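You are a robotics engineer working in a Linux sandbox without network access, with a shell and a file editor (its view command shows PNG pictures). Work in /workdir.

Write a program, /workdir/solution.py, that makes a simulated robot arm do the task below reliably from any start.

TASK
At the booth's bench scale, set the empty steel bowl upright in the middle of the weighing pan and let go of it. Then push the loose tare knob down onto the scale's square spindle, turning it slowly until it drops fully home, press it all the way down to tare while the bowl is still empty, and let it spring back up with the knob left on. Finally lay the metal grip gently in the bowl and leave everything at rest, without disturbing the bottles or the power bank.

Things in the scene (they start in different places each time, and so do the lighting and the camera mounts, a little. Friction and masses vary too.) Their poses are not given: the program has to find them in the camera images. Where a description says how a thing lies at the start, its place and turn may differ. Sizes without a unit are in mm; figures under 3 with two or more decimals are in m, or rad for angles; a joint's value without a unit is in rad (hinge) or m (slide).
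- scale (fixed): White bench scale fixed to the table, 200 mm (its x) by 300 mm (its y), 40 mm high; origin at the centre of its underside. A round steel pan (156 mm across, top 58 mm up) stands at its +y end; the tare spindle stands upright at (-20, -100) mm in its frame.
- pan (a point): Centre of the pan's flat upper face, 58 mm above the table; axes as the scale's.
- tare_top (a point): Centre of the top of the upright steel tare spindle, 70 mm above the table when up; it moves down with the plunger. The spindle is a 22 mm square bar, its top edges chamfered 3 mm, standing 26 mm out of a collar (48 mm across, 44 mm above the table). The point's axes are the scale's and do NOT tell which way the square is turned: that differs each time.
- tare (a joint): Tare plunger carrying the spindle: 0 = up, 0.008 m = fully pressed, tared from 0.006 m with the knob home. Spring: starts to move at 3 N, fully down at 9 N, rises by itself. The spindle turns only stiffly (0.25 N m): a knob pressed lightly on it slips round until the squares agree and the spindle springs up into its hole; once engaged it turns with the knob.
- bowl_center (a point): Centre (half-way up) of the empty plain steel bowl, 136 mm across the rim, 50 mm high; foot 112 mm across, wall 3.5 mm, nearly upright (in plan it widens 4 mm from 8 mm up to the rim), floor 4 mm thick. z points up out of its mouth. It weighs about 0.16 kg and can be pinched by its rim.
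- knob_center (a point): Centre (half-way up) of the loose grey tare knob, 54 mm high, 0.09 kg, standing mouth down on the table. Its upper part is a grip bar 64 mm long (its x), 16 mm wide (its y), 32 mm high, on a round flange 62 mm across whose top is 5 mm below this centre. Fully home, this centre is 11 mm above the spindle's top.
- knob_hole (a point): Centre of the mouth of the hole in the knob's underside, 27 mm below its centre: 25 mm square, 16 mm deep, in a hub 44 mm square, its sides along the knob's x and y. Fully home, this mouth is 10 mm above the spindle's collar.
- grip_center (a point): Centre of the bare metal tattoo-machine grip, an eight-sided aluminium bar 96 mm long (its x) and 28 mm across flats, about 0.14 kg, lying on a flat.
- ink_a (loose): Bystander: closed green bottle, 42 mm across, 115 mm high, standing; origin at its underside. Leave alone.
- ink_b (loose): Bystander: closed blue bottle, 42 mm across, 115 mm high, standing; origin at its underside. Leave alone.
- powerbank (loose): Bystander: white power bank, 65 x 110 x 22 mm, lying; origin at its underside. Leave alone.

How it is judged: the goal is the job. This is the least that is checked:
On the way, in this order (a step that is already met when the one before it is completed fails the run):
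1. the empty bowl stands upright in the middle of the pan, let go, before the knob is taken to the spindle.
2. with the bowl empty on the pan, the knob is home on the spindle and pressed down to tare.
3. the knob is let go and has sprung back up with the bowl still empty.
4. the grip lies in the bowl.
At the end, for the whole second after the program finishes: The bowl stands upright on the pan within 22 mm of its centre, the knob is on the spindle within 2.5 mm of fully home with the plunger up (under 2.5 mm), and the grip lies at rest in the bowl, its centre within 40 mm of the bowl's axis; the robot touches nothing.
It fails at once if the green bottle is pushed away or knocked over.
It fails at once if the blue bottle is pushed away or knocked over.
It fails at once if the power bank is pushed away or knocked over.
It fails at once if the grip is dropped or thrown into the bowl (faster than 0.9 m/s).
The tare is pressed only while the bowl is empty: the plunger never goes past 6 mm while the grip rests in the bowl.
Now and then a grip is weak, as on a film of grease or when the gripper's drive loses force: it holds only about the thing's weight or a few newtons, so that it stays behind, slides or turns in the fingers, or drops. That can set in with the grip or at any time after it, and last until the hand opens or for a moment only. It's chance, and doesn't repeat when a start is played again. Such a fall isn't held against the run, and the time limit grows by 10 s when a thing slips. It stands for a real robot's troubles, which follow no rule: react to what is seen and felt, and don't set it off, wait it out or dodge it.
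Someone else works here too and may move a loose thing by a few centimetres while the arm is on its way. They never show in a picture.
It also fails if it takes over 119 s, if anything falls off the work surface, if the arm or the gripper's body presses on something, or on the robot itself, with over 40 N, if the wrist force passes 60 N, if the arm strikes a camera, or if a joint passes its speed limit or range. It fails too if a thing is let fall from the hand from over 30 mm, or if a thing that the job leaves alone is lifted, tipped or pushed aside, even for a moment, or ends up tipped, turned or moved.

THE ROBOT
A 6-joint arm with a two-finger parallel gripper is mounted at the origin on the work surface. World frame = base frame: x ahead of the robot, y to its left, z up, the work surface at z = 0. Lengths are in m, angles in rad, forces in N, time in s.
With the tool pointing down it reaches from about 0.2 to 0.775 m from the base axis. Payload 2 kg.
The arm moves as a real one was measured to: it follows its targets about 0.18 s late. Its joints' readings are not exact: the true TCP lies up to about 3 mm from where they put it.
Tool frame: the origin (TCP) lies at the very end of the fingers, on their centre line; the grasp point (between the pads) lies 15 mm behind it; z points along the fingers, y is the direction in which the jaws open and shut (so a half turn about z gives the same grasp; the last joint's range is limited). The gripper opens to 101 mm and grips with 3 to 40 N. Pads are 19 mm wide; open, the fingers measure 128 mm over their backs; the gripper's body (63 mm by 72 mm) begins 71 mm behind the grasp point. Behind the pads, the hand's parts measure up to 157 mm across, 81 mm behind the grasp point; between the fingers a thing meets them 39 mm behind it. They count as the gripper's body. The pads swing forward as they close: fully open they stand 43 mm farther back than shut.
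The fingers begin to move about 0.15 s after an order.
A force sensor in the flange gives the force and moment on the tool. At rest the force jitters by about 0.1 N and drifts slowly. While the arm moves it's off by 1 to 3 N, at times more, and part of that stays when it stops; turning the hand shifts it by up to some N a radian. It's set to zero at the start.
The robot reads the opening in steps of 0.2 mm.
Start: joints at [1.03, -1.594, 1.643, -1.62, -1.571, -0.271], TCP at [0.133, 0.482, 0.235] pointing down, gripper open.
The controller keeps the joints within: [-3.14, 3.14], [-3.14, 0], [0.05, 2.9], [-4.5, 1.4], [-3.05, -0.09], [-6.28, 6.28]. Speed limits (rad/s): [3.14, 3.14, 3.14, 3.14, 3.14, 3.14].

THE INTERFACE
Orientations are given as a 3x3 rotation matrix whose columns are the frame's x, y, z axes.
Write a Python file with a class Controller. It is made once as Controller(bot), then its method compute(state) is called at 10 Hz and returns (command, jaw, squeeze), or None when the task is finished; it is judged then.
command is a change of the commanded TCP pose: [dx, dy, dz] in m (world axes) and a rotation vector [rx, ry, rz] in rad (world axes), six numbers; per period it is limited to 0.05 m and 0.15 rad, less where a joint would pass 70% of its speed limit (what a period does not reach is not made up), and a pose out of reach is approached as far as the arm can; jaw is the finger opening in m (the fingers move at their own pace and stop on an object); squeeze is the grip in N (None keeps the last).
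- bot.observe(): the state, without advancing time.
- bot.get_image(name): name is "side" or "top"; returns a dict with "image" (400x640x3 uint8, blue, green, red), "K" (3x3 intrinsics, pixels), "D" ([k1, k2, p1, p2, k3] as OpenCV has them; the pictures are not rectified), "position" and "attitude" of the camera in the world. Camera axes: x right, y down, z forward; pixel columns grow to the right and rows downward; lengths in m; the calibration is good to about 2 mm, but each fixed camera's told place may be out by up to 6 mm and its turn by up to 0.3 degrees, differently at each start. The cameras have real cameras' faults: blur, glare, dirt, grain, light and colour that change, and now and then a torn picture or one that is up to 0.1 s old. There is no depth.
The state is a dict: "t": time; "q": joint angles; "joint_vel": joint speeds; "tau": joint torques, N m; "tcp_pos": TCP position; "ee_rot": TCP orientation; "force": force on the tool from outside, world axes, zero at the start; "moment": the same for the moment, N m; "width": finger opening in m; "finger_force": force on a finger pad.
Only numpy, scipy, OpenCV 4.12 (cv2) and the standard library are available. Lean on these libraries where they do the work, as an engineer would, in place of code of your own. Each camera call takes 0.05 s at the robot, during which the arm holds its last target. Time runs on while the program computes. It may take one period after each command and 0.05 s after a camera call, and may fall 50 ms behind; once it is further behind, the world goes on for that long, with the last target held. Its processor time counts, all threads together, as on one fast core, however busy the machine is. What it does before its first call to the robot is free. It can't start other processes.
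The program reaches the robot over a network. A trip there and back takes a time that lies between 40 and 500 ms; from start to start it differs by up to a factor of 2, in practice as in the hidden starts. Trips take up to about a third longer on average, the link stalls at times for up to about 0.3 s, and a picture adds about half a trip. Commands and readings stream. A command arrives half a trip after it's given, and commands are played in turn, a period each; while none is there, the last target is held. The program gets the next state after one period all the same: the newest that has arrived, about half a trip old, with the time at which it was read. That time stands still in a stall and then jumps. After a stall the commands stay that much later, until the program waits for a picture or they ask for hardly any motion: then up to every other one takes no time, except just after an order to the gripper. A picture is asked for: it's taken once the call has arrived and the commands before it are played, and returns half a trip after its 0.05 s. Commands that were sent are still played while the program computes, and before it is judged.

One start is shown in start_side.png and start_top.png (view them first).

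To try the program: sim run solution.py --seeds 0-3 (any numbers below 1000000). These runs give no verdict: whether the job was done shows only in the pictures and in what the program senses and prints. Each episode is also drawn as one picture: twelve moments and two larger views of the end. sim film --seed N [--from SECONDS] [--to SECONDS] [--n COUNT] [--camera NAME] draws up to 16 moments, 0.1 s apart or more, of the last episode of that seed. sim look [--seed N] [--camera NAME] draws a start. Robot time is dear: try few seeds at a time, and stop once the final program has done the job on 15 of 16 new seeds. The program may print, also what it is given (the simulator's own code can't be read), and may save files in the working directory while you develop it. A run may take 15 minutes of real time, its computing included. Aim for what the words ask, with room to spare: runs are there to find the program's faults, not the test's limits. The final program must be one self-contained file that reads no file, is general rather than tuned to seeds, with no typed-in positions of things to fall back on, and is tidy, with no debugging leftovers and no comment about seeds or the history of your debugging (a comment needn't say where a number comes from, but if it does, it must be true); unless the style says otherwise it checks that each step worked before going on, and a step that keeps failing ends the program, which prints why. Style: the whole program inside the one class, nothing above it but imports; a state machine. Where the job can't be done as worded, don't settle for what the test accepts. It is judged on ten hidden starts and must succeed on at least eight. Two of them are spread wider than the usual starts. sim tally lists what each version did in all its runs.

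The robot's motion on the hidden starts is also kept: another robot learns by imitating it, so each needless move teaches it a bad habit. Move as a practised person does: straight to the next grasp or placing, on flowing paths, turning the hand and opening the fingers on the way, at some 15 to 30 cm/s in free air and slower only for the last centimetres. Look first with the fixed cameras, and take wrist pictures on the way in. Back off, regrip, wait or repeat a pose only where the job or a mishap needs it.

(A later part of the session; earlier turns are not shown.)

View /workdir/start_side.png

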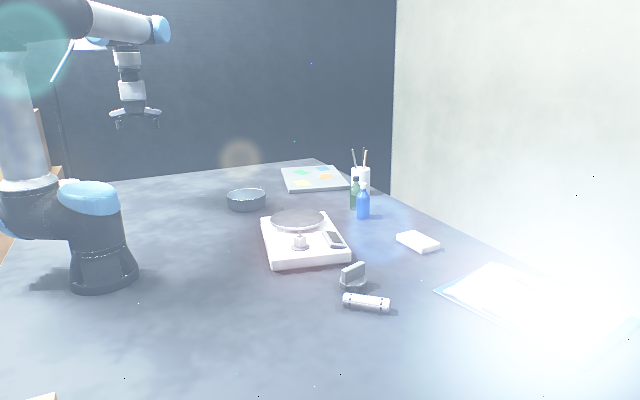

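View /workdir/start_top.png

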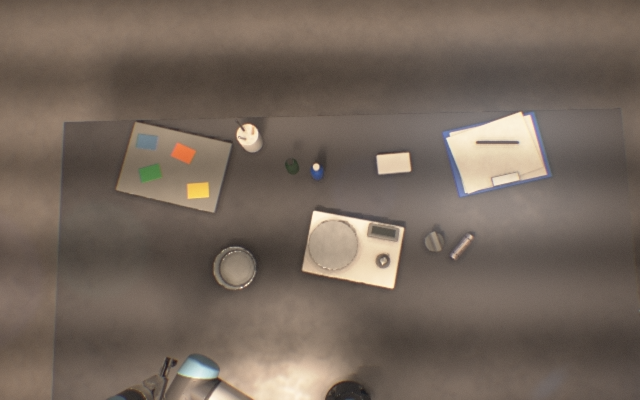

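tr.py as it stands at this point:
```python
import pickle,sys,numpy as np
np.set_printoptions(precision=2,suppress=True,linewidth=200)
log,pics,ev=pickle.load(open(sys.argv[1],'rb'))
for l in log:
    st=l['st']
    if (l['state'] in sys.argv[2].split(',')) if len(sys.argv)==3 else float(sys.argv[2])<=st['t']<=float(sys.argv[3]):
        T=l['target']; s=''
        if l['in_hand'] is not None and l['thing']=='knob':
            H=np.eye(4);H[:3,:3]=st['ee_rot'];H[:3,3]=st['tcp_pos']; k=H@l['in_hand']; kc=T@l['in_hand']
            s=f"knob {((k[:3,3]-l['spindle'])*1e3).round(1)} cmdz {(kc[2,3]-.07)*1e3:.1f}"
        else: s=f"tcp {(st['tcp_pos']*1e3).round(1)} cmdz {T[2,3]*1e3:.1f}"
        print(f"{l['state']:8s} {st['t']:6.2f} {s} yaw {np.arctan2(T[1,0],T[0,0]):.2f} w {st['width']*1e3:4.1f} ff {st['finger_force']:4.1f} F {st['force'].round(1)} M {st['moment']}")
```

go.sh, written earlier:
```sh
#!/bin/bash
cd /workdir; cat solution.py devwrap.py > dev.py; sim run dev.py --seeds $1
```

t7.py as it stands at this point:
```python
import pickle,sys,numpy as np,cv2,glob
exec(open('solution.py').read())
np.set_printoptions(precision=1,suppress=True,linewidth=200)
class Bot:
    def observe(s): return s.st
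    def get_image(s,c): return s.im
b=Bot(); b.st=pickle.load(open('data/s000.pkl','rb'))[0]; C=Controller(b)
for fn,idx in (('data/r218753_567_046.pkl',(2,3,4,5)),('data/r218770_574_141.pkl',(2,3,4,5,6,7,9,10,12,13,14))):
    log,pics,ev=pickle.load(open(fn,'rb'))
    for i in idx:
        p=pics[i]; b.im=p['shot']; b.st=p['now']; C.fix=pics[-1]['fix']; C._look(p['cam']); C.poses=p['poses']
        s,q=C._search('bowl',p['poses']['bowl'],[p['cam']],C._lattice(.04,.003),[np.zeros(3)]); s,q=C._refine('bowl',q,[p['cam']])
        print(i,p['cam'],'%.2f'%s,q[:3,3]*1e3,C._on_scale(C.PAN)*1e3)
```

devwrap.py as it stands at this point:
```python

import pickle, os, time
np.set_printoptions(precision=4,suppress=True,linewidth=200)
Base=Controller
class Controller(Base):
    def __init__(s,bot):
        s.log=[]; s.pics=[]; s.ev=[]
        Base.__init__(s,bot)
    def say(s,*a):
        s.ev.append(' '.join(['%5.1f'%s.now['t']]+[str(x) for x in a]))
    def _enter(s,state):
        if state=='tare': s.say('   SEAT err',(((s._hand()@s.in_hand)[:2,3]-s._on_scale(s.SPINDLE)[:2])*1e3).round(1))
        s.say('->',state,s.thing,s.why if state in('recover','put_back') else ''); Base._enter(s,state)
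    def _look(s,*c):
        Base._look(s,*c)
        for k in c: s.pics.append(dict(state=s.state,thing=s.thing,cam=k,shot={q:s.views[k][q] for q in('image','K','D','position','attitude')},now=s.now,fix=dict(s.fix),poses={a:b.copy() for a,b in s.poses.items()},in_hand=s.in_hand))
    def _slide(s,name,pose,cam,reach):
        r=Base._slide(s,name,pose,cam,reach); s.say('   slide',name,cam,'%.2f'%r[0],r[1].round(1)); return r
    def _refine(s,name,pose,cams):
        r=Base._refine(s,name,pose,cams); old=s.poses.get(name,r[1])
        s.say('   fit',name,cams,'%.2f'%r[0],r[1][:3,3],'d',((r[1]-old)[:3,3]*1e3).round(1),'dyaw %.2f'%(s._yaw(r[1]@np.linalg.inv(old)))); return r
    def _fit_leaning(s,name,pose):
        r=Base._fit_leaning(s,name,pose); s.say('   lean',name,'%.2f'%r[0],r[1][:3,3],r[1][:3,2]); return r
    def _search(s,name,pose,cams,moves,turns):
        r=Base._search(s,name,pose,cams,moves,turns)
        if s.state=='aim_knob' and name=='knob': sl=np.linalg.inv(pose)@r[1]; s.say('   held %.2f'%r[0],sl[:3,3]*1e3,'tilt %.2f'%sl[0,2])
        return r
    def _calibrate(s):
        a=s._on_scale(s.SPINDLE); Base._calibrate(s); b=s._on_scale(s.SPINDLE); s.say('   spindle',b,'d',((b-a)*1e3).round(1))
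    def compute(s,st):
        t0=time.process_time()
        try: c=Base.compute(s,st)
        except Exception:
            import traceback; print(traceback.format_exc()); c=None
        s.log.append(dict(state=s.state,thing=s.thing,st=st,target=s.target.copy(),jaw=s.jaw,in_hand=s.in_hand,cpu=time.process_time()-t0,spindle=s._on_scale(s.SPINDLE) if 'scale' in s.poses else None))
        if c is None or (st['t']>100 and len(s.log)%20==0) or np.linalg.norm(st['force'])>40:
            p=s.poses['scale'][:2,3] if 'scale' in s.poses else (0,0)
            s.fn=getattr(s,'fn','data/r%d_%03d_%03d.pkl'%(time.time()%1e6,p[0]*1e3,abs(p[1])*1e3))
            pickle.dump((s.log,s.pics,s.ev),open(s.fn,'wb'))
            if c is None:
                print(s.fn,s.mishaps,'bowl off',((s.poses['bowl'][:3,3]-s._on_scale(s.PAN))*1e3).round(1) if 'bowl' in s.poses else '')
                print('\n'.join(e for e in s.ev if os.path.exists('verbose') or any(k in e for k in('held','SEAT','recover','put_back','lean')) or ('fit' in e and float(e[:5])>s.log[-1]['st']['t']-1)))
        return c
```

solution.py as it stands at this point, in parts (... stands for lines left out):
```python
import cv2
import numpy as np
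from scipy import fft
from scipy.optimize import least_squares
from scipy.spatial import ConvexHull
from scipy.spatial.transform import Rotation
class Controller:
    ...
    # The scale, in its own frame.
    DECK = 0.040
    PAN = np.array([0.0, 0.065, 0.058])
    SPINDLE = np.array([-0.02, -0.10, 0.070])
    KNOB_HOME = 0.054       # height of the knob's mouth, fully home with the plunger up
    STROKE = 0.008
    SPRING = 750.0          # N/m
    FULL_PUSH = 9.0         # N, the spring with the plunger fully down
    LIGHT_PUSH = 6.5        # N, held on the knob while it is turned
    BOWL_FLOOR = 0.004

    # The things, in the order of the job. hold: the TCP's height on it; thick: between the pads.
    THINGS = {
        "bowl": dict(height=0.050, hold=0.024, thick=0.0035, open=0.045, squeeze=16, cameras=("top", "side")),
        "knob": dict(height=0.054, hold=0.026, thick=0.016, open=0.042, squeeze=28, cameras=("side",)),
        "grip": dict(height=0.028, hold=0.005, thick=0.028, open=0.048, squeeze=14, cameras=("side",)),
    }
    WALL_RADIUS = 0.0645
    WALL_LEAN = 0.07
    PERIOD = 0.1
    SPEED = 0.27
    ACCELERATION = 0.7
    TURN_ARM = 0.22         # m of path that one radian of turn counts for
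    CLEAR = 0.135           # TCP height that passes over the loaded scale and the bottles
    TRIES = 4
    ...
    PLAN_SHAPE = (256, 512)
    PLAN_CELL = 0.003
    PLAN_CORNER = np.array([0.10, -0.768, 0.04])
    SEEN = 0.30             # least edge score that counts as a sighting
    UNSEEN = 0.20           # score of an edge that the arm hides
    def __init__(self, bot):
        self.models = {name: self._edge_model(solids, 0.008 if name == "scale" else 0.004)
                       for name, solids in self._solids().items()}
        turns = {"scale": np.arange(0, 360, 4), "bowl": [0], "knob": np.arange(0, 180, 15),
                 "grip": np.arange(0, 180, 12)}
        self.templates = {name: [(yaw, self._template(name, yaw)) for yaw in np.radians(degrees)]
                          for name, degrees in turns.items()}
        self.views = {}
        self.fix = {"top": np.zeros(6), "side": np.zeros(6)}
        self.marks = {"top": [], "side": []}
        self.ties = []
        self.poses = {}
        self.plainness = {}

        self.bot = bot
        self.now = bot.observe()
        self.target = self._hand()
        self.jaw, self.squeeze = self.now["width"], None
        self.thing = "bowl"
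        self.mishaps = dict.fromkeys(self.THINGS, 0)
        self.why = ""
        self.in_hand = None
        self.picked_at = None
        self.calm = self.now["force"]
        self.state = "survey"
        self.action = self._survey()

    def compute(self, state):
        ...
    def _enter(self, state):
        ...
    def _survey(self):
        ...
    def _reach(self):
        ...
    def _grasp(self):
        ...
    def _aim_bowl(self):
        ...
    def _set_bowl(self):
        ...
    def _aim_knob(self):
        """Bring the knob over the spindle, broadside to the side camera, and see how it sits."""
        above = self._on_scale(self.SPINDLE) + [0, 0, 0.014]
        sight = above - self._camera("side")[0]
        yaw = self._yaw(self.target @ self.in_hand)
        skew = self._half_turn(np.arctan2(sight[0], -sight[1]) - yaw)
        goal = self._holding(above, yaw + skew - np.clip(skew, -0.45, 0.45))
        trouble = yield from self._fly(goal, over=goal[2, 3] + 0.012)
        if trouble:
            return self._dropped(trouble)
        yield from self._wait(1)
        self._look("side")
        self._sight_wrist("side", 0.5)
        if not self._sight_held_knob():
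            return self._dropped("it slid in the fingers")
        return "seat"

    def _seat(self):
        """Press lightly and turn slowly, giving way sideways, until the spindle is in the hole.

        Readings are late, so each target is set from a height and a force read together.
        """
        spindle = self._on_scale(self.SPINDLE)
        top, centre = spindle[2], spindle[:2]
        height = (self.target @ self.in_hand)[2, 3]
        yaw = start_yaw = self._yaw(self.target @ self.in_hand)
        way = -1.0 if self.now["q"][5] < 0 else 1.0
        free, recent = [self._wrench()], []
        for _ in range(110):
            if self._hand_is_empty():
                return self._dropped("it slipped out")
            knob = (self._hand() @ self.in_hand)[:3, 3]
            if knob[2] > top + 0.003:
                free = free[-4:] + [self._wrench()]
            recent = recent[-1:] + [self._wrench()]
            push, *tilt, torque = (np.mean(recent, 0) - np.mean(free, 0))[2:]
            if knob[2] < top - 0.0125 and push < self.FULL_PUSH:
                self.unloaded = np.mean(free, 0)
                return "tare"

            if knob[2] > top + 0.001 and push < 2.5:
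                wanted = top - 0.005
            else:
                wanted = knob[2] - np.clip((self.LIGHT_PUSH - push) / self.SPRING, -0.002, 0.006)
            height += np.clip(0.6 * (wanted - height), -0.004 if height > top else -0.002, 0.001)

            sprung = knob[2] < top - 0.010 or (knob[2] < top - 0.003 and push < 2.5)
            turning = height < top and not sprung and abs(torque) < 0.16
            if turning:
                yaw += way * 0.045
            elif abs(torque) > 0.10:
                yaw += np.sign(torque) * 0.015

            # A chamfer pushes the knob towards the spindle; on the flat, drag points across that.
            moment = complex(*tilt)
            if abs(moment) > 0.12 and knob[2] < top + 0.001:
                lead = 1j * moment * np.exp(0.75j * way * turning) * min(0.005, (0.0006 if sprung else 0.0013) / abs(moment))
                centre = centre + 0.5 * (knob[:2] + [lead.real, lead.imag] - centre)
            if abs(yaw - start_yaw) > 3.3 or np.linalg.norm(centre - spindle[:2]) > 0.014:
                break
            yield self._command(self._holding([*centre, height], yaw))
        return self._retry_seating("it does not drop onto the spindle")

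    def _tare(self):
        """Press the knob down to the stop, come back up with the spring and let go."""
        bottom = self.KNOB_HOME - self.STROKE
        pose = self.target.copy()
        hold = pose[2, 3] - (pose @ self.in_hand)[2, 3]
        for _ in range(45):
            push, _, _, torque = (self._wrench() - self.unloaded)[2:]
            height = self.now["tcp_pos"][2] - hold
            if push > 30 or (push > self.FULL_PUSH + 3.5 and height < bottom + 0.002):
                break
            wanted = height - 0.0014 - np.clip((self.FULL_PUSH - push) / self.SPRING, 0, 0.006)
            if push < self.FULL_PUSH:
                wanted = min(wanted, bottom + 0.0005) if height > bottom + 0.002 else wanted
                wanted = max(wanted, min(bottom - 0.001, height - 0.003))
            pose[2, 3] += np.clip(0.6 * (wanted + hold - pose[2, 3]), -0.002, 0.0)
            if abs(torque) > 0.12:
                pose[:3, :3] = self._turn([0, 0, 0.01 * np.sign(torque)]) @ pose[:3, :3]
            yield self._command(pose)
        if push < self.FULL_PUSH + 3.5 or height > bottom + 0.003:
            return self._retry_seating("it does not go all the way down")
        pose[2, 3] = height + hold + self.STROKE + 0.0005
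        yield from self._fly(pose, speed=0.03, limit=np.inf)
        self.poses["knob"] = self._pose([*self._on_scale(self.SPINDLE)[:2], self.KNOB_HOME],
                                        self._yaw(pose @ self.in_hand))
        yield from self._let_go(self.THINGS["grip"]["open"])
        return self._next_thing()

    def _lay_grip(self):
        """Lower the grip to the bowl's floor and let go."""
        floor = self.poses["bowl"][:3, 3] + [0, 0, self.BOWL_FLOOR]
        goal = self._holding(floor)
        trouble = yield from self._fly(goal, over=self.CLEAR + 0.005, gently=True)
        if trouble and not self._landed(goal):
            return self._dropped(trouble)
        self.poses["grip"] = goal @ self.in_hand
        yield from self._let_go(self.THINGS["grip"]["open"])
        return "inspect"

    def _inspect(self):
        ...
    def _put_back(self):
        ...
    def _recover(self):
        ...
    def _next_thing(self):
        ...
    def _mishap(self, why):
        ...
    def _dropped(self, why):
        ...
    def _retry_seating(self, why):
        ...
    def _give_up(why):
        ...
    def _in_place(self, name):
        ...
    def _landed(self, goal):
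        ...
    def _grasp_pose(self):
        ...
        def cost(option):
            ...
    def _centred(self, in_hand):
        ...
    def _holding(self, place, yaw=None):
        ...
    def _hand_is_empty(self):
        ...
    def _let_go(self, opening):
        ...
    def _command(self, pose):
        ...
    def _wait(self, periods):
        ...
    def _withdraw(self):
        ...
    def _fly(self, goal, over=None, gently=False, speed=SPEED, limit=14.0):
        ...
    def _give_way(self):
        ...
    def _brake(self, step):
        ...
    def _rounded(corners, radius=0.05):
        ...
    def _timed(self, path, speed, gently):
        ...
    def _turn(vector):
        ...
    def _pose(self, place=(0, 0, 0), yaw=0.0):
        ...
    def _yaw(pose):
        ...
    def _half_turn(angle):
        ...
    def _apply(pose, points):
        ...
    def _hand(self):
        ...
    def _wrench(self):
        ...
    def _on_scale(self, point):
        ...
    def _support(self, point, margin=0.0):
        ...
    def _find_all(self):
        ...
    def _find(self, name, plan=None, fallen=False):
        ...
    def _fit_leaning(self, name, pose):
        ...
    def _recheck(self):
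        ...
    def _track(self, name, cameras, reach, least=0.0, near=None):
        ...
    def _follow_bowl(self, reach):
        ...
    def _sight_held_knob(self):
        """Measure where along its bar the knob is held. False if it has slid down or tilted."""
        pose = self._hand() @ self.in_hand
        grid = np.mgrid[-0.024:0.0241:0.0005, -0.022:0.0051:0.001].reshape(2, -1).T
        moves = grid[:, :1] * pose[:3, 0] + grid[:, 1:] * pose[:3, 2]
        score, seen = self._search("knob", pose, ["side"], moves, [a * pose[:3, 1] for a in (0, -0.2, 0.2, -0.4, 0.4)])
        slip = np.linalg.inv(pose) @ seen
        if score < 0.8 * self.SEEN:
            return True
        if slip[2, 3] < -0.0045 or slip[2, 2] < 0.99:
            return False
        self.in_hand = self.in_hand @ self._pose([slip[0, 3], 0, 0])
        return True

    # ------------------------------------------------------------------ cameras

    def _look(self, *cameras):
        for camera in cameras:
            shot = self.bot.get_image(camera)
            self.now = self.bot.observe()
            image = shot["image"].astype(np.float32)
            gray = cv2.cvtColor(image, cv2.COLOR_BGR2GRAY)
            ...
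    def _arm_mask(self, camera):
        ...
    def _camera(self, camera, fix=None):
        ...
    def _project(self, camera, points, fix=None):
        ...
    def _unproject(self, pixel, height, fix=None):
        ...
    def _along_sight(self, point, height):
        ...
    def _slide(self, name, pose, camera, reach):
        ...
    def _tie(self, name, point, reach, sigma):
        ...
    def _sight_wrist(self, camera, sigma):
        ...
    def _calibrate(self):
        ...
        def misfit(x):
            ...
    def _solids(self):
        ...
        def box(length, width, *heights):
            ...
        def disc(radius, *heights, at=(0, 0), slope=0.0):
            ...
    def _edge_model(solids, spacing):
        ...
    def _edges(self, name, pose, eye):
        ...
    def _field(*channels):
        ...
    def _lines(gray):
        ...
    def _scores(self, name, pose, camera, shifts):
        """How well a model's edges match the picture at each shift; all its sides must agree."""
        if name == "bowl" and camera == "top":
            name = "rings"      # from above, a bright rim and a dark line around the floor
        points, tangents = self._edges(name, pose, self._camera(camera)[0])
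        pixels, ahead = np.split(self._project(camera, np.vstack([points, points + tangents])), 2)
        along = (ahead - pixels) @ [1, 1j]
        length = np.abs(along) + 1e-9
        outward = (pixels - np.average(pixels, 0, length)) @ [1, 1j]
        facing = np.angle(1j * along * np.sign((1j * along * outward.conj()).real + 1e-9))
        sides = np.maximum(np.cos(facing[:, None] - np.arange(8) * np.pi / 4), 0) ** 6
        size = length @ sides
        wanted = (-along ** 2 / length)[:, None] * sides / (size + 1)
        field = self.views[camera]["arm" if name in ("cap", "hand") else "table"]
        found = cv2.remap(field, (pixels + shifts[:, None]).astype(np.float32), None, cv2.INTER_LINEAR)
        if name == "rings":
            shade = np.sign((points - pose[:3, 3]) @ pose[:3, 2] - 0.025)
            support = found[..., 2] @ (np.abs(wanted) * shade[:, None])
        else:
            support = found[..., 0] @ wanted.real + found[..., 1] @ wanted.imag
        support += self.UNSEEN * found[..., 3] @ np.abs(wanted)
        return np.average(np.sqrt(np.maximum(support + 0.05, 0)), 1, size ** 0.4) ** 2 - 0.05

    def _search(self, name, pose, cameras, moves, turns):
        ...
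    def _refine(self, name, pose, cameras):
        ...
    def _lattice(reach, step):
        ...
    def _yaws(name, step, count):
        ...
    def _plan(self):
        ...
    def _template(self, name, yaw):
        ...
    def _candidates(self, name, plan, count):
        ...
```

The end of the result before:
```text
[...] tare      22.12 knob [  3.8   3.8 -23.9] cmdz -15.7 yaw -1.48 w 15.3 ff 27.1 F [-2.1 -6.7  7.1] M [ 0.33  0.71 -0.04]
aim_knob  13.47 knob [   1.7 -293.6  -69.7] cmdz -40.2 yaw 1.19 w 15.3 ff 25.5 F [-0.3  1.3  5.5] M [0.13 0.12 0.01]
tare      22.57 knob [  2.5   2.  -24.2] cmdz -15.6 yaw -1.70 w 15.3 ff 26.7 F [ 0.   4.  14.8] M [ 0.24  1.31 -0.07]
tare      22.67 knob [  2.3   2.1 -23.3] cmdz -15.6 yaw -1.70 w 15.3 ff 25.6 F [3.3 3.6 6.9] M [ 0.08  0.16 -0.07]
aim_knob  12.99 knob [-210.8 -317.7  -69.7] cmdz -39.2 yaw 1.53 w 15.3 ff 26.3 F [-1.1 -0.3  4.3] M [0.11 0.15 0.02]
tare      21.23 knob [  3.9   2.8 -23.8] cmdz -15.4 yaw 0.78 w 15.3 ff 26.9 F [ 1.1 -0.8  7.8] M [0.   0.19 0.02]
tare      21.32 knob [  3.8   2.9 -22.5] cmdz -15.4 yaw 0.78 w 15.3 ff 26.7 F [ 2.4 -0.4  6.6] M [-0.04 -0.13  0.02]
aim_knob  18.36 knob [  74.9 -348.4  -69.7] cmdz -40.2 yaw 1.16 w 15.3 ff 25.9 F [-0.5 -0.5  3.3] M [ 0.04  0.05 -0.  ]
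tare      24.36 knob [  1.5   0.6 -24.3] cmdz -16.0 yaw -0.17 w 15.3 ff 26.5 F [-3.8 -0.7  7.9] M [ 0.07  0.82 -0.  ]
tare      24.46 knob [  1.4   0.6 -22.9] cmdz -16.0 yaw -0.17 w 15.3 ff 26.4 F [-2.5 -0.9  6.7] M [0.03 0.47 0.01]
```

```bash
cd /workdir; python3 tr.py data/r219357_575_081.pkl seat | cut -c1-140; python3 tr.py data/r219048_576_082.pkl tare | cut -c1-140; python3 tr.py data/r219351_568_044.pkl seat | cut -c1-140
```

```text
seat      16.26 knob [ 14.2 -40.8  25.4] cmdz 10.0 yaw 2.59 w 15.3 ff 26.2 F [-1.2  0.6 -0.2] M [ 0.08  0.03 -0.  ]
seat      16.96 knob [ 2.8 -1.7 14. ] cmdz 6.0 yaw 2.59 w 15.3 ff 26.2 F [-1.8 -0.4 -1.5] M [-0.03  0.02  0.02]
seat      17.07 knob [ 2.8 -1.6 13.9] cmdz 2.0 yaw 2.59 w 15.3 ff 26.2 F [-1.9 -0.3 -1.7] M [-0.03 -0.01  0.01]
seat      17.16 knob [ 2.8 -1.6 13.9] cmdz -2.0 yaw 2.55 w 15.3 ff 26.2 F [-1.6 -0.3 -1.5] M [-0.03  0.03  0.  ]
seat      17.27 knob [ 1.9 -1.2 12.7] cmdz -3.8 yaw 2.50 w 15.8 ff  6.5 F [-1.  -0.5 -1.7] M [-0.01 -0.01  0.01]
seat      17.36 knob [ 0.9 -0.5 10.2] cmdz -4.5 yaw 2.46 w 14.8 ff 34.2 F [-1.6 -0.3 -0.9] M [0.01 0.02 0.01]
seat      17.47 knob [ 0.3 -0.1  6.3] cmdz -4.8 yaw 2.41 w 14.8 ff 34.2 F [-1.2 -0.3 -1.7] M [0.   0.   0.01]
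seat      17.56 knob [ 0.1 -0.   2.7] cmdz -4.9 yaw 2.37 w 14.8 ff 34.2 F [-1.5 -0.  -1.3] M [-0.03  0.   -0.01]
seat      17.64 knob [0.2 0.1 0.1] cmdz -5.5 yaw 2.32 w 15.0 ff 34.8 F [0.  1.6 1.7] M [ 0.68 -0.31  0.01]
seat      17.77 knob [ 0.4  0.4 -2.5] cmdz -5.8 yaw 2.28 w 15.0 ff 34.9 F [1.3 3.7 3.1] M [ 1.28 -0.61  0.06]
seat      17.87 knob [ 0.6  0.6 -3.6] cmdz -5.8 yaw 2.23 w 15.0 ff 35.0 F [0.6 5.  3.5] M [ 1.56 -0.85  0.05]
seat      17.97 knob [ 0.7  0.6 -4. ] cmdz -5.5 yaw 2.19 w 15.0 ff 35.0 F [1.7 4.  4.7] M [ 1.65 -1.04  0.08]
seat      18.07 knob [ 0.9  0.7 -4.3] cmdz -5.1 yaw 2.14 w 15.0 ff 35.0 F [1.3 3.4 4.6] M [ 1.56 -1.    0.07]
seat      18.17 knob [ 1.3  0.8 -4.7] cmdz -5.0 yaw 2.10 w 15.0 ff 35.2 F [2.2 2.5 5. ] M [ 1.31 -0.94  0.06]
seat      18.24 knob [ 1.6  0.9 -5. ] cmdz -5.0 yaw 2.05 w 15.0 ff 35.2 F [2.4 2.8 5.1] M [ 1.19 -0.97  0.07]
seat      18.36 knob [ 2.1  1.  -5. ] cmdz -4.9 yaw 2.01 w 15.0 ff 35.2 F [2.4 3.2 5.2] M [ 1.02 -1.07  0.05]
seat      18.47 knob [ 2.4  1.1 -4.9] cmdz -5.2 yaw 1.96 w 15.0 ff 35.2 F [1.4 2.5 4.2] M [ 0.93 -0.97  0.07]
seat      18.54 knob [ 2.5  1.2 -4.7] cmdz -5.3 yaw 1.92 w 15.0 ff 35.2 F [1.4 2.4 4.7] M [ 0.84 -0.78  0.05]
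seat      18.65 knob [ 2.7  1.2 -4.5] cmdz -5.2 yaw 1.87 w 15.0 ff 35.2 F [0.8 2.5 4.4] M [ 0.74 -0.59  0.06]
seat      18.77 knob [ 2.9  1.2 -4.5] cmdz -5.2 yaw 1.83 w 15.0 ff 35.3 F [-0.6  2.2  4.7] M [ 0.63 -0.28  0.07]
seat      18.84 knob [ 3.1  1.2 -4.5] cmdz -5.0 yaw 1.78 w 15.0 ff 35.3 F [-1.1  2.   4.8] M [ 0.56 -0.05  0.04]
seat      18.97 knob [ 3.4  1.2 -4.6] cmdz -4.8 yaw 1.74 w 15.0 ff 35.3 F [-1.7  1.6  5.2] M [0.44 0.3  0.04]
seat      19.06 knob [ 3.6  1.2 -4.8] cmdz -4.6 yaw 1.69 w 15.0 ff 35.3 F [-1.9  0.5  5.3] M [0.36 0.52 0.05]
seat      19.12 knob [ 3.7  1.3 -4.8] cmdz -4.6 yaw 1.65 w 15.0 ff 35.3 F [-2.8  0.7  5.1] M [0.29 0.65 0.04]
seat      19.25 knob [ 3.9  1.3 -4.8] cmdz -4.3 yaw 1.60 w 15.0 ff 35.3 F [-3.2 -0.2  6.1] M [0.15 0.86 0.04]
seat      19.34 knob [ 4.   1.4 -4.8] cmdz -3.9 yaw 1.56 w 15.0 ff 35.3 F [-3.2 -0.4  5.7] M [-0.02  0.93  0.04]
seat      19.47 knob [ 4.1  1.6 -4.5] cmdz -4.1 yaw 1.51 w 15.0 ff 35.3 F [-2.8 -0.8  4.6] M [-0.29  0.9   0.02]
seat      19.57 knob [ 4.   1.8 -4.3] cmdz -4.5 yaw 1.47 w 15.0 ff 35.2 F [-2.1 -1.   4.8] M [-0.42  0.7   0.03]
seat      19.67 knob [ 3.9  2.  -4.2] cmdz -4.4 yaw 1.42 w 15.0 ff 35.3 F [-1.5 -1.2  4.9] M [-0.48  0.52  0.01]
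seat      19.76 knob [ 3.8  2.1 -4. ] cmdz -4.4 yaw 1.38 w 15.0 ff 35.2 F [-0.8 -1.7  4.6] M [-0.5   0.4   0.02]
seat      19.86 knob [ 3.6  2.1 -3.7] cmdz -4.3 yaw 1.33 w 15.0 ff 35.2 F [-0.4 -1.2  4.6] M [-0.46  0.28  0.02]
seat      19.95 knob [ 3.5  2.1 -3.7] cmdz -4.4 yaw 1.29 w 15.0 ff 35.2 F [-1.4 -0.8  4.3] M [-0.44  0.19  0.02]
seat      20.05 knob [ 3.4  2.  -3.8] cmdz -4.6 yaw 1.24 w 15.0 ff 35.2 F [-0.9 -1.2  4.3] M [-0.45  0.06  0.01]
seat      20.17 knob [ 3.3  2.  -3.9] cmdz -4.9 yaw 1.20 w 15.0 ff 35.2 F [-0.2 -1.4  3.9] M [-0.38 -0.07 -0.  ]
seat      20.23 knob [ 3.2  1.9 -3.9] cmdz -5.1 yaw 1.15 w 15.0 ff 35.2 F [-0.7 -1.   4.2] M [-0.34 -0.15  0.01]
seat      20.34 knob [ 3.   1.9 -3.8] cmdz -5.1 yaw 1.11 w 15.0 ff 35.1 F [-0.6 -0.6  4. ] M [-0.21 -0.23 -0.  ]
seat      20.46 knob [ 2.9  1.7 -3.9] cmdz -5.6 yaw 1.06 w 15.0 ff 35.1 F [ 1.1 -0.5  2.9] M [-0.09 -0.3   0.01]
seat      20.57 knob [ 2.9  1.6 -4.1] cmdz -6.0 yaw 1.02 w 15.0 ff 35.1 F [ 1.5 -0.2  3.9] M [ 0.07 -0.29 -0.  ]
seat      20.67 knob [ 2.8  1.4 -4.3] cmdz -5.8 yaw 0.97 w 15.0 ff 35.1 F [ 0.2 -0.1  4. ] M [ 0.27 -0.24 -0.01]
seat      20.77 knob [ 2.9  1.3 -4.5] cmdz -7.8 yaw 0.93 w 15.0 ff 34.6 F [ 0.4  1.2 -0.7] M [ 0.64 -0.54 -0.06]
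seat      20.87 knob [ 2.9  1.3 -5. ] cmdz -9.7 yaw 0.93 w 15.0 ff 34.4 F [ 2.   2.3 -0.4] M [ 0.82 -0.54 -0.04]
seat      20.96 knob [ 2.9  1.1 -5.4] cmdz -10.7 yaw 0.93 w 14.8 ff 34.4 F [ 0.7  1.6 -1. ] M [ 0.57 -0.17 -0.  ]
seat      21.04 knob [ 3.1  0.9 -5.7] cmdz -11.3 yaw 0.93 w 14.8 ff 34.4 F [-0.2  0.4 -1.6] M [ 0.11 -0.06 -0.  ]
seat      21.16 knob [ 3.5  0.9 -6. ] cmdz -11.8 yaw 0.93 w 14.8 ff 34.4 F [ 0.2 -0.7 -1.2] M [-0.02 -0.03 -0.  ]
seat      21.27 knob [ 3.7  1.1 -7.2] cmdz -12.6 yaw 0.93 w 14.8 ff 34.4 F [-0.2 -0.3 -1.7] M [-0.02 -0.02  0.01]
seat      21.36 knob [ 3.6  1.3 -8.7] cmdz -13.8 yaw 0.93 w 14.8 ff 34.4 F [ 0.2 -0.3 -1.3] M [-0.02 -0.02 -0.01]
seat      21.47 knob [  3.4   1.5 -10.1] cmdz -15.2 yaw 0.93 w 14.8 ff 34.4 F [ 0.3 -0.3 -1.4] M [-0.01 -0.01 -0.02]
seat      21.56 knob [  3.3   1.5 -10.9] cmdz -16.2 yaw 0.93 w 14.8 ff 34.4 F [ 0.2 -0.5 -1.2] M [-0.02 -0.    0.  ]
seat      21.66 knob [  3.3   1.5 -11.5] cmdz -17.0 yaw 0.93 w 14.8 ff 34.4 F [-0.1 -1.  -1.2] M [-0.03 -0.02  0.  ]
seat      21.74 knob [  3.3   1.5 -12.1] cmdz -17.7 yaw 0.93 w 14.8 ff 34.4 F [ 0.6 -0.7 -1. ] M [-0.01 -0.03 -0.  ]
tare      36.40 knob [  2.2   0.9 -12.7] cmdz -19.0 yaw 0.93 w 15.3 ff 26.2 F [-0.1 -0.4 -1.5] M [-0.    0.01  0.  ]
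tare      36.54 knob [  2.    0.8 -14.1] cmdz -21.0 yaw 0.93 w 15.3 ff 26.2 F [ 0.3 -0.4 -1.3] M [-0.03 -0.02  0.  ]
tare      36.63 knob [  2.    0.8 -14.7] cmdz -22.5 yaw 0.93 w 15.3 ff 26.2 F [ 0.5 -0.5 -0.8] M [-0.01 -0.    0.  ]
tare      36.74 knob [  2.    0.7 -15.5] cmdz -23.1 yaw 0.93 w 15.3 ff 26.2 F [ 0.4 -0.7 -1.5] M [-0.02 -0.01 -0.01]
tare      36.83 knob [  2.    0.7 -16.4] cmdz -23.5 yaw 0.93 w 15.3 ff 26.5 F [-0.8 -0.3  1.7] M [ 0.05  0.16 -0.01]
tare      36.92 knob [  2.1   0.7 -17.7] cmdz -24.4 yaw 0.93 w 15.3 ff 26.7 F [-1.  -0.4  2.6] M [ 0.07  0.26 -0.02]
tare      37.02 knob [  2.1   0.7 -19.4] cmdz -24.8 yaw 0.93 w 15.3 ff 26.9 F [-0.7  0.1  3.8] M [ 0.11  0.31 -0.  ]
tare      37.14 knob [  2.2   0.7 -21.2] cmdz -24.9 yaw 0.93 w 15.3 ff 27.1 F [-0.4 -0.3  4.6] M [ 0.13  0.44 -0.01]
tare      37.24 knob [  2.2   0.7 -22.1] cmdz -25.0 yaw 0.93 w 15.3 ff 27.2 F [-0.9  0.4  5.9] M [ 0.15  0.45 -0.01]
tare      37.33 knob [  2.2   0.7 -22.7] cmdz -25.4 yaw 0.93 w 15.3 ff 27.3 F [-1.1  0.1  6.4] M [ 0.17  0.54 -0.01]
tare      37.43 knob [  2.3   0.7 -23.4] cmdz -25.8 yaw 0.93 w 15.3 ff 27.4 F [-0.9 -0.3  7. ] M [0.18 0.55 0.  ]
tare      37.53 knob [  2.3   0.7 -23.9] cmdz -26.1 yaw 0.93 w 15.3 ff 27.4 F [-1.1  0.2  7.1] M [ 0.17  0.59 -0.02]
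tare      37.64 knob [  2.3   0.7 -24.2] cmdz -26.3 yaw 0.93 w 15.3 ff 27.4 F [-0.7  0.2  7.3] M [ 0.2   0.58 -0.01]
tare      37.73 knob [  2.4   0.6 -24.3] cmdz -26.3 yaw 0.93 w 15.3 ff 27.8 F [-1.4  0.1  9.8] M [ 0.22  0.73 -0.01]
tare      37.83 knob [  2.5   0.6 -24.4] cmdz -24.9 yaw 0.93 w 15.3 ff 28.3 F [-2.4  0.2 12.8] M [0.34 1.01 0.  ]
tare      37.94 knob [  2.7   0.6 -24.5] cmdz -22.4 yaw 0.93 w 15.3 ff 28.8 F [-3.5  0.8 16.3] M [ 0.43  1.3  -0.01]
tare      38.04 knob [  2.8   0.6 -24.6] cmdz -19.7 yaw 0.93 w 15.3 ff 29.3 F [-4.3  1.  19.7] M [ 0.49  1.62 -0.02]
tare      38.12 knob [  2.9   0.5 -24.6] cmdz -17.2 yaw 0.93 w 15.3 ff 29.5 F [-4.4  1.1 20.9] M [ 0.52  1.69 -0.02]
tare      38.24 knob [  2.9   0.5 -24.5] cmdz -15.9 yaw 0.93 w 15.3 ff 29.2 F [-4.1  0.5 18.4] M [ 0.43  1.45 -0.01]
tare      38.33 knob [  2.6   0.6 -24.2] cmdz -15.9 yaw 0.93 w 15.3 ff 27.4 F [-0.3 -0.4  6.8] M [ 0.05  0.21 -0.01]
tare      38.44 tcp [564.2 -15.9  73.3] cmdz 80.1 yaw 0.93 w 15.3 ff 27.2 F [ 0.4 -0.7  5.5] M [-0.   -0.16  0.01]
tare      38.53 tcp [564.2 -15.9  75.3] cmdz 80.1 yaw 0.93 w 15.3 ff 27.0 F [ 1.3 -1.4  4.3] M [-0.05 -0.3  -0.01]
seat      15.78 knob [  2.7 -22.9  23.9] cmdz 10.0 yaw -0.04 w 15.3 ff 25.9 F [ 3.5 -2.9 -1.3] M [ 0.   -0.11 -0.03]
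seat      16.32 knob [ 2.1 -0.2 14. ] cmdz 6.0 yaw -0.04 w 15.3 ff 25.9 F [ 3.1 -4.3 -0.6] M [-0.15 -0.1  -0.03]
seat      16.40 knob [ 2.1 -0.1 14. ] cmdz 2.0 yaw -0.04 w 15.3 ff 25.9 F [ 3.  -4.4 -0.8] M [-0.16 -0.13 -0.03]
seat      16.52 knob [ 2.  -0.2 13.6] cmdz -2.0 yaw -0.09 w 15.3 ff 25.9 F [ 3.5 -4.1 -0.3] M [-0.16 -0.15 -0.04]
seat      16.62 knob [ 1.  -0.  11.8] cmdz -3.8 yaw -0.13 w 15.3 ff 25.9 F [ 3.2 -3.9 -1.2] M [-0.14 -0.1  -0.04]
seat      16.70 knob [ 0.5 -0.  10.4] cmdz -4.5 yaw -0.18 w 15.3 ff 25.9 F [ 2.9 -3.7 -0.9] M [-0.15 -0.11 -0.04]
seat      16.81 knob [ 0.1 -0.   7.2] cmdz -4.8 yaw -0.22 w 15.3 ff 25.9 F [ 3.5 -3.8 -1.1] M [-0.15 -0.13 -0.06]
seat      16.91 knob [0.  0.  3.6] cmdz -4.9 yaw -0.27 w 15.3 ff 25.9 F [ 4.2 -4.8 -0.9] M [-0.16 -0.14 -0.05]
seat      17.02 knob [-0.   0.1 -0.5] cmdz -5.8 yaw -0.31 w 15.3 ff 26.0 F [ 3.1 -4.1  0.7] M [-0.05 -0.11 -0.04]
seat      17.12 knob [ 0.1  0.2 -2.6] cmdz -6.7 yaw -0.36 w 15.3 ff 26.4 F [ 3.6 -2.3  3.6] M [ 0.62 -0.26 -0.03]
seat      17.22 knob [ 0.2  0.3 -3.7] cmdz -6.8 yaw -0.40 w 15.3 ff 26.5 F [ 3.9 -2.   2.9] M [ 0.87 -0.33 -0.01]
seat      17.32 knob [ 0.3  0.4 -4.3] cmdz -7.3 yaw -0.45 w 15.3 ff 26.5 F [ 3.6 -1.8  3.4] M [ 1.05 -0.35 -0.  ]
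seat      17.43 knob [ 0.3  0.  -4.6] cmdz -7.3 yaw -0.49 w 15.3 ff 26.6 F [ 3.2 -5.4  3.9] M [-0.11 -0.19 -0.05]
seat      17.51 knob [ 0.3 -0.1 -5.2] cmdz -7.4 yaw -0.54 w 15.3 ff 26.7 F [ 2.3 -6.8  3.9] M [-0.33  0.18 -0.05]
seat      17.62 knob [ 0.6  0.2 -5.9] cmdz -7.6 yaw -0.58 w 15.3 ff 26.8 F [ 1.9 -5.3  4.5] M [-0.19  0.29 -0.06]
seat      17.70 knob [ 0.9  0.4 -6.2] cmdz -7.3 yaw -0.63 w 15.3 ff 26.8 F [ 1.3 -5.2  5.5] M [-0.1   0.29 -0.04]
seat      17.81 knob [ 1.2  0.7 -6.6] cmdz -6.9 yaw -0.67 w 15.3 ff 26.8 F [ 1.8 -5.3  5.8] M [-0.01  0.27 -0.03]
seat      17.91 knob [ 1.3  0.7 -6.8] cmdz -6.8 yaw -0.72 w 15.3 ff 26.8 F [ 2.5 -4.8  5.3] M [ 0.2   0.1  -0.05]
seat      18.02 knob [ 1.   0.6 -6.9] cmdz -6.7 yaw -0.76 w 15.3 ff 26.8 F [ 3.5 -5.2  6.4] M [ 0.28 -0.23 -0.06]
seat      18.09 knob [ 0.7  0.6 -7. ] cmdz -6.2 yaw -0.81 w 15.3 ff 26.8 F [ 2.7 -5.4  6.7] M [ 0.26 -0.19 -0.05]
seat      18.18 knob [ 0.5  0.8 -6.9] cmdz -6.4 yaw -0.85 w 15.3 ff 26.9 F [ 2.  -6.2  5.1] M [ 0.17  0.05 -0.05]
seat      18.32 knob [ 0.5  1.1 -6.6] cmdz -6.5 yaw -0.90 w 15.3 ff 26.9 F [ 1.8 -7.6  6.2] M [-0.19  0.3  -0.07]
seat      18.41 knob [ 0.8  1.3 -6.5] cmdz -6.1 yaw -0.94 w 15.3 ff 26.9 F [ 1.2 -7.3  6.1] M [-0.17  0.32 -0.06]
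seat      18.52 knob [ 1.2  1.5 -6.3] cmdz -6.0 yaw -0.99 w 15.3 ff 26.9 F [ 1.4 -7.1  5.6] M [-0.06  0.15 -0.07]
seat      18.61 knob [ 1.5  1.5 -6. ] cmdz -6.4 yaw -1.03 w 15.3 ff 26.9 F [ 1.  -6.7  4.7] M [-0.03  0.19 -0.07]
seat      18.70 knob [ 1.5  1.6 -6. ] cmdz -7.0 yaw -1.08 w 15.3 ff 26.8 F [ 1.6 -7.2  4.6] M [-0.01  0.15 -0.06]
seat      18.82 knob [ 1.1  1.9 -6. ] cmdz -7.2 yaw -1.12 w 15.3 ff 26.7 F [ 1.6 -6.2  4.7] M [ 0.05 -0.03 -0.06]
seat      18.88 knob [ 0.9  2.  -5.9] cmdz -7.0 yaw -1.17 w 15.3 ff 26.7 F [ 2.6 -7.2  4.9] M [ 0.02 -0.07 -0.06]
seat      19.00 knob [ 0.7  2.1 -5.8] cmdz -7.0 yaw -1.21 w 15.3 ff 26.7 F [ 0.7 -8.5  4.6] M [-0.04  0.15 -0.06]
seat      19.11 knob [ 1.2  2.6 -5.9] cmdz -7.1 yaw -1.26 w 15.3 ff 26.5 F [ 5.3 -4.5  4.7] M [ 1.02 -1.3  -0.09]
seat      19.20 knob [ 1.4  2.8 -6.2] cmdz -7.4 yaw -1.30 w 15.3 ff 26.6 F [ 3.7 -5.2  4.5] M [ 0.77 -1.08 -0.05]
seat      19.32 knob [ 1.5  3.  -6.5] cmdz -8.1 yaw -1.35 w 15.3 ff 26.6 F [ 3.4 -6.4  3.7] M [ 0.53 -0.98 -0.09]
seat      19.41 knob [ 1.6  3.1 -6.6] cmdz -8.8 yaw -1.39 w 15.3 ff 26.6 F [ 3.6 -6.4  3.6] M [ 0.55 -1.06 -0.1 ]
seat      19.52 knob [ 1.7  3.1 -6.5] cmdz -8.7 yaw -1.44 w 15.3 ff 26.5 F [ 3.9 -6.4  4.5] M [ 0.49 -1.08 -0.09]
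seat      19.62 knob [ 2.1  3.1 -6.8] cmdz -10.4 yaw -1.48 w 15.3 ff 25.9 F [ 4.9 -6.9 -0.2] M [ 0.14 -1.37 -0.08]
seat      19.73 knob [ 2.3  3.1 -7.3] cmdz -12.2 yaw -1.48 w 15.3 ff 25.9 F [ 1.7 -7.9 -0.2] M [-0.04 -0.6  -0.07]
seat      19.80 knob [ 2.3  3.  -7.9] cmdz -13.2 yaw -1.48 w 15.3 ff 25.9 F [ 0.1 -8.4 -0.9] M [-0.33 -0.02 -0.09]
seat      19.93 knob [ 2.6  3.  -8.5] cmdz -14.0 yaw -1.48 w 15.3 ff 25.9 F [ 0.9 -8.7 -0.4] M [-0.18 -0.33 -0.07]
seat      20.02 knob [ 3.   3.  -8.9] cmdz -14.5 yaw -1.48 w 15.3 ff 26.0 F [ 1.1 -7.3 -0.8] M [ 0.13 -0.5  -0.04]
seat      20.10 knob [ 3.2  3.2 -9.8] cmdz -15.3 yaw -1.48 w 15.3 ff 26.0 F [ 1.8 -6.7  0.1] M [ 0.53 -0.69 -0.03]
seat      20.23 knob [  3.3   3.4 -11.5] cmdz -16.6 yaw -1.48 w 15.3 ff 26.1 F [ 1.8 -6.1  0. ] M [ 0.66 -0.93 -0.01]
seat      20.30 knob [  3.3   3.4 -12.4] cmdz -17.7 yaw -1.48 w 15.3 ff 26.1 F [ 2.4 -6.1  0.4] M [ 0.72 -1.   -0.04]
```

```bash
cd /workdir; cat > t12.py <<'E'
import pickle,sys,numpy as np,cv2,glob
exec(open('solution.py').read())
np.set_printoptions(precision=1,suppress=True,linewidth=220)
class Bot:
    def observe(s): return s.st
    def get_image(s,c): return s.im
b=Bot(); b.st=pickle.load(open('data/s000.pkl','rb'))[0]; C=Controller(b)
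for fn in sorted(glob.glob('data/r*.pkl')):
    log,pics,ev=pickle.load(open(fn,'rb'))
    seat=[l for l in log if l['state']=='seat' and l['in_hand'] is not None]
    if not seat: continue
    L=seat[-8:]; tcp=np.mean([l['st']['tcp_pos'] for l in L],0); C.now=L[-1]['st']; kn=C._hand()@L[-1]['in_hand']; kn[:3,3]+=tcp-C.now['tcp_pos']
    C.fix={"top": np.zeros(6), "side": np.zeros(6)}; b.im=pics[0]['shot']; b.st=pics[0]['now']; C._look('top')
    P=C._refine('scale',C._candidates('scale',C._plan(),1)[0][1],['top'])[1]; sp=C._apply(P,C.SPINDLE)
    out=f"{fn[-11:-4]} truth-raw knob {(kn[:2,3]-sp[:2])*1e3} tcp {(tcp-sp)[:2]*1e3} est {(L[-1]['spindle']-sp)[:2]*1e3} caps:"
    for p in pics[2:]:
        if p['cam']=='top' and p['state'] in('grasp','set_bowl','inspect'):
            b.im=p['shot']; b.st=p['now']; C._look('top'); pose=C._hand()@C._pose(yaw=-b.st['q'][5]); s,sh=C._slide('cap',pose,'top',10)
            pt=C._apply(pose,np.array([0,0,-.37])); q=C._unproject(C._project('top',pt)[0]+sh,pt[2]); out+=f" [y={pt[1]:.2f}]{(pt-q)[:2]*1e3}"
    print(out)
E
python3 t12.py
```

```text
574_141 truth-raw knob [ 5.5 -9.9] tcp [ 5.1 -9.8] est [  5.6 -11. ] caps: [y=0.41][ 4.8 -9.5] [y=0.23][ 5.9 -9.7] [y=-0.27][ 5.3 -9.8] [y=-0.28][ 5.5 -9.9] [y=0.13][ -6.3 -13.7]
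605_031 truth-raw knob [4.1 2.1] tcp [3.2 1.1] est [ 1.1 -0.3] caps: [y=0.35][-1.  -0.3] [y=-0.38][ 3.2 -1.7] [y=-0.32][ 2.6 -0.1] [y=0.06][-12.2  -4.2]
515_093 truth-raw knob [-8.1 -1. ] tcp [-9.1 -0.8] est [-8.5 -1.1] caps: [y=0.39][-8.8 -1.5] [y=0.17][-7.2 -1.9] [y=-0.35][-7.3  0.2] [y=-0.25][-7.2 -0.2] [y=0.10][-23.5  -7.8]
576_082 truth-raw knob [-0.6  5.8] tcp [0.6 7.3] est [-2.6  5.2] caps: [y=0.47][-3.1  3.4] [y=0.16][-2.3  3.8] [y=0.16][-2.   3.6] [y=0.15][-2.5  3.6] [y=-0.26][-2.7  5.4] [y=-0.28][-1.4  5.1] [y=0.09][-15.4  -1.3]
568_044 truth-raw knob [-3.6 -0.4] tcp [-4.1  3.9] est [-6.  -3.5] caps: [y=0.05][-6.7 -4.5] [y=-0.32][-3.5 -1.1] [y=-0.24][-3.2 -1.6] [y=0.01][-16.5  -3.7]
498_126 truth-raw knob [6.7 2.5] tcp [7.  6.2] est [4.7 0.4] caps: [y=0.22][3.9 0.9] [y=-0.26][7.3 0.1] [y=-0.35][6.8 0.6] [y=0.11][-8.1 -3.9]
575_081 truth-raw knob [-0.2  5.9] tcp [0.8 7.3] est [-3.6  4.6] caps: [y=0.17][-2.3  3.3] [y=-0.26][-3.3  5.9] [y=-0.28][-1.4  4.9] [y=0.09][-15.2  -2. ]
614_113 truth-raw knob [3.5 4.8] tcp [4.6 2.9] est [3.1 3. ] caps: [y=0.20][3.6 2.5] [y=-0.30][3.  4.5] [y=-0.30][2.5 4. ] [y=-0.24][2.3 4.1] [y=0.12][-7.8 -1.7]
```

```bash
cd /workdir; python3 - <<'E'
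s=open('solution.py').read()
def rep(a,b,n=1):
    global s
    assert s.count(a)>=1,a
    s=s.replace(a,b)
def between(a,b,new):
    global s
    i=s.index(a); j=s.index(b,i); s=s[:i]+new+s[j:]
between('    def _seat(self)','    def _lay_grip','''    def _seat(self):
        """Press lightly and turn slowly, giving way sideways, until the spindle is in the hole.

        Readings are late, so each target is set from a height and a force that were read together.
        """
        spindle = self._on_scale(self.SPINDLE)
        top, centre = spindle[2], spindle[:2]
        height = (self.target @ self.in_hand)[2, 3]
        yaw = start_yaw = self._yaw(self.target @ self.in_hand)
        way = -1.0 if self.now["q"][5] < 0 else 1.0
        free, recent = [self._wrench()], []
        first_touch, twisted = -np.inf, 0
        for _ in range(120):
            if self._hand_is_empty():
                return self._dropped("it slipped out")
            knob = (self._hand() @ self.in_hand)[:3, 3]
            recent = recent[-1:] + [self._wrench()]
            self.unloaded = np.mean(free, 0)
            push, *tilt, torque = (np.mean(recent, 0) - self.unloaded)[2:]
            touching = push > 2.5
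            if knob[2] > top + 0.003 and abs(recent[-1][2] - self.unloaded[2]) < 1.5 and first_touch < 0:
                free = free[-4:] + recent[-1:]

            # The spindle is in once the knob is deep, has dropped far, or carries the spindle round.
            relaxed = knob[2] + max(push - self.PRELOAD, 0) / self.SPRING
            first_touch = max(first_touch, relaxed) if touching else first_touch
            twisted = twisted + 1 if abs(torque) > 0.17 else 0
            if (knob[2] < top - 0.0155 and push < self.LIGHT_PUSH) or first_touch - relaxed > 0.0115 or twisted > 2:
                return "tare"

            wanted = knob[2] - np.clip((self.LIGHT_PUSH - push) / self.SPRING, -0.002, 0.008)
            height += np.clip(0.7 * (wanted - height), -0.003, 0.001)
            turning = (touching or abs(knob[2] - top) < 0.003) and not twisted
            yaw += way * 0.045 * turning

            # A chamfer pushes the knob towards the spindle; on the flat, drag points across that.
            moment = complex(*tilt)
            if abs(moment) > 0.12 and (touching or knob[2] < top):
                lead = 1j * moment * np.exp(0.75j * way * turning) * min(0.005, 0.0013 / abs(moment))
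                centre = centre + 0.5 * (knob[:2] + [lead.real, lead.imag] - centre)
            if abs(yaw - start_yaw) > 3.6 or np.linalg.norm(centre - spindle[:2]) > 0.014:
                break
            yield self._command(self._holding([*centre, height], yaw))
        return self._retry_seating("it does not drop onto the spindle")

    def _tare(self):
        """Press the knob down to the stop, come back up with the spring and let go."""
        pose, stopped = self.target.copy(), 0
        for _ in range(60):
            push, *tilt, torque = (self._wrench() - self.unloaded)[2:]
            tcp = self.now["tcp_pos"]
            binding = abs(torque) > 0.12
            stopped = stopped + 1 if push > self.FULL_PUSH + 3.5 and not binding else 0
            if stopped:
                break
            wanted = tcp[2] - 0.0012 - np.clip((self.FULL_PUSH - push) / self.SPRING, 0, self.STROKE)
            pose[2, 3] += np.clip(0.7 * (wanted - pose[2, 3]), -0.002, 0.0)
            if binding:
                pose[:3, :3] = self._turn([0, 0, 0.015 * np.sign(torque)]) @ pose[:3, :3]
            if push < self.LIGHT_PUSH and np.hypot(*tilt) > 0.6:
                pose[:2, 3] += 0.0002 * np.array([-tilt[1], tilt[0]]) / np.hypot(*tilt)
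            yield self._command(pose)

        # No knob that is off the spindle gets this deep; if it slid in the fingers, look instead.
        knob = self._hand() @ self.in_hand
        bottom = self.KNOB_HOME - self.STROKE
        if not stopped or (knob[2, 3] > bottom + 0.0025 and not self._knob_shows_at(knob, bottom)):
            return self._retry_seating("it does not go all the way down")
        pose[2, 3] = tcp[2] + self.STROKE + 0.0005
        yield from self._fly(pose, speed=0.03, limit=np.inf)
        self.poses["knob"] = self._pose([*knob[:2, 3], self.KNOB_HOME], self._yaw(knob))
        yield from self._let_go(self.THINGS["grip"]["open"])
        return self._next_thing()

''')
rep('''    FULL_PUSH = 9.0 ''','''    PRELOAD = 3.0           # N, the spring with the plunger up
    FULL_PUSH = 9.0 ''')
rep('+ [0, 0, 0.014]','+ [0, 0, 0.012]')
rep('if slip[2, 3] < -0.0045 or','if slip[2, 3] < -0.012 or')
rep('''    # ------------------------------------------------------------------ cameras
''','''    def _knob_shows_at(self, pose, height):
        """Whether the side camera sees the held knob's mouth near a height, rather than well above it."""
        self._look("side")
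        rises = np.arange(height - 0.003, height + 0.024, 0.001) - pose[2, 3]
        moves = (self._lattice(0.002, 0.001)[:, None] + np.outer(rises, [0, 0, 1])).reshape(-1, 3)
        return self._search("knob", pose, ["side"], moves, [np.zeros(3)])[1][2, 3] < height + 0.005

    # ------------------------------------------------------------------ cameras
''')
rep('''        if name == "bowl" and camera == "top":
            name = "rings"      # from above, a bright rim and a dark line around the floor
''','''        if name == "bowl" and camera == "top" and pose[2, 3] > self.DECK:
            name = "rings"      # its outline blends with the pan's: use the bright rim and the dark floor line
''')
rep('''        self.picked_at = None
''','''        self.picked_at = None
        self.unloaded = None
''')
rep('''        pose, stopped = self.target.copy(), 0
''','''        pose = self.target.copy()
''')
rep('stopped = stopped + 1 if push > self.FULL_PUSH + 3.5 and not binding else 0','stopped = push > self.FULL_PUSH + 3.5 and not binding')
open('solution.py','w').write(s)
s=open('devwrap.py').read()
s=s.replace("if s.state=='aim_knob' and name=='knob'","if s.state in('aim_knob','tare') and name=='knob'")
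s=s.replace("        if state=='tare':","        if s.state=='tare' and s.log[-9]['in_hand'] is not None: s.say('   SEAT stop %.1f'%(1e3*min((l['st']['tcp_pos'][2]-l['in_hand'][2,3]) for l in s.log if l['state']=='tare' and l['in_hand'] is not None)-70))\n        if state=='tare':")
open('devwrap.py','w').write(s)
E
cat > t13.py <<'E'
import pickle,sys,numpy as np,cv2,glob
exec(open('solution.py').read())
np.set_printoptions(precision=1,suppress=True,linewidth=220)
class Bot:
    def observe(s): return s.st
    def get_image(s,c): return s.im
b=Bot(); b.st=pickle.load(open('data/s000.pkl','rb'))[0]; C=Controller(b)
for fn in sorted(glob.glob('data/r*.pkl')):
    log,pics,ev=pickle.load(open(fn,'rb')); p=pics[2]; b.im=p['shot']; b.st=p['now']; C.fix=pics[3]['fix']; C._look('top'); old=p['poses']['bowl']
    s,q=C._search('bowl',old,['top'],C._lattice(.066,.003),[np.zeros(3)]); s,q=C._refine('bowl',q,['top']); print(fn,'%.2f'%s,(q-old)[:2,3]*1e3)
E
python3 t13.py; ./go.sh 7-10
```

```text
data/r218753_567_046.pkl 0.60 [-0.5 -4.5]
data/r218770_574_141.pkl 0.93 [ 0.7 -5.2]
data/r219019_605_031.pkl 0.75 [-0.5 -2.5]
data/r219025_498_128.pkl 0.88 [ 1.5 -0.2]
data/r219025_515_093.pkl 0.81 [ 15.2 -14.8]
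data/r219048_576_082.pkl 0.85 [-10.3  19.7]
data/r219351_568_044.pkl 0.59 [-0.8 -2.8]
data/r219356_498_126.pkl 0.88 [ 0.8 -1.3]
data/r219357_575_081.pkl 0.85 [-10.   19.8]
data/r219403_614_113.pkl 0.70 [ 1.5 -0.5]
seed 7: stopped at 29.41 s: the force at the wrist passed 60 N (29.41 s, 1.12 s of it while the program computed)
  peaks (forces smoothed over 0.04 s; joint_speed as a share of its limit): {'wrist_N': 61.54, 'joint_speed': 0.32}
  printed:
    bowl: it slipped out
seed 8: ran (36.37 s, 0.85 s of it while the program computed)
  peaks (forces smoothed over 0.04 s; joint_speed as a share of its limit): {'wrist_N': 14.61, 'joint_speed': 0.28}; upsets: ['bowl was moved 16 mm at 2.9 s']
  printed:
    Done.
    data/r219614_638_111.pkl {'bowl': 0, 'knob': 0, 'grip': 0} bowl off [-0.  -2.6  0. ]
     17.3    held 0.25 [1.5 0.  1. ] tilt -0.00
     22.5    SEAT err [3.4 3.9]
     24.2    SEAT stop -23.8
     34.9    fit bowl ['top'] 0.86 [0.6282 0.173  0.058 ] d [ 0.  -0.3  0. ] dyaw -0.00
     34.9    fit knob ['side'] 0.46 [0.6346 0.0125 0.054 ] d [-3. -1.  0.] dyaw 0.02
     34.9    fit grip ['top'] 0.61 [0.6287 0.1735 0.062 ] d [0.5 0.3 0. ] dyaw -0.03
seed 9: ran (35.43 s, 1.0 s of it while the program computed)
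  peaks (forces smoothed over 0.04 s; joint_speed as a share of its limit): {'wrist_N': 28.14, 'joint_speed': 0.34}; upsets: ['bowl was moved 22 mm at 2.8 s']
  printed:
    Done.
    data/r219611_627_104.pkl {'bowl': 0, 'knob': 0, 'grip': 0} bowl off [ 0.8 -3.1  0. ]
     16.8    held 0.51 [ 2.5  0.  -1. ] tilt 0.00
     22.8    SEAT err [6.8 3. ]
     24.4    SEAT stop -24.4
     33.9    fit bowl ['top'] 0.85 [ 0.6193 -0.0435  0.058 ] d [0.2 0.3 0. ] dyaw -0.00
     33.9    fit knob ['side'] 0.47 [ 0.623  -0.2053  0.054 ] d [-6.8 -1.   0. ] dyaw 0.06
     33.9    fit grip ['top'] 0.59 [ 0.6226 -0.0458  0.062 ] d [ 3.5 -2.   0. ] dyaw -0.01
seed 10: ran (36.39 s, 0.88 s of it while the program computed)
  peaks (forces smoothed over 0.04 s; joint_speed as a share of its limit): {'wrist_N': 20.18, 'joint_speed': 0.33}
  printed:
    Done.
    data/r219616_601_071.pkl {'bowl': 0, 'knob': 0, 'grip': 0} bowl off [ 2.8 -2.1  0. ]
     16.9    held 0.42 [-0. -0.  2.] tilt -0.00
     21.6    SEAT err [2.4 2.1]
     23.4    SEAT stop -24.5
     34.9    fit bowl ['top'] 0.78 [0.6157 0.1335 0.058 ] d [0.  0.3 0. ] dyaw 0.00
     34.9    fit knob ['side'] 0.39 [ 0.5644 -0.0254  0.054 ] d [-4.  -3.5  0. ] dyaw -0.02
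     34.9    fit grip ['top'] 0.59 [0.621 0.131 0.062] d [ 5.2 -2.3  0. ] dyaw 0.00
seed 7 drawn, picture: /workdir/pics/film_39_7.png
seed 8 drawn, picture: /workdir/pics/film_39_8.png
seed 9 drawn, picture: /workdir/pics/film_39_9.png
seed 10 drawn, picture: /workdir/pics/film_39_10.png
4 run
```

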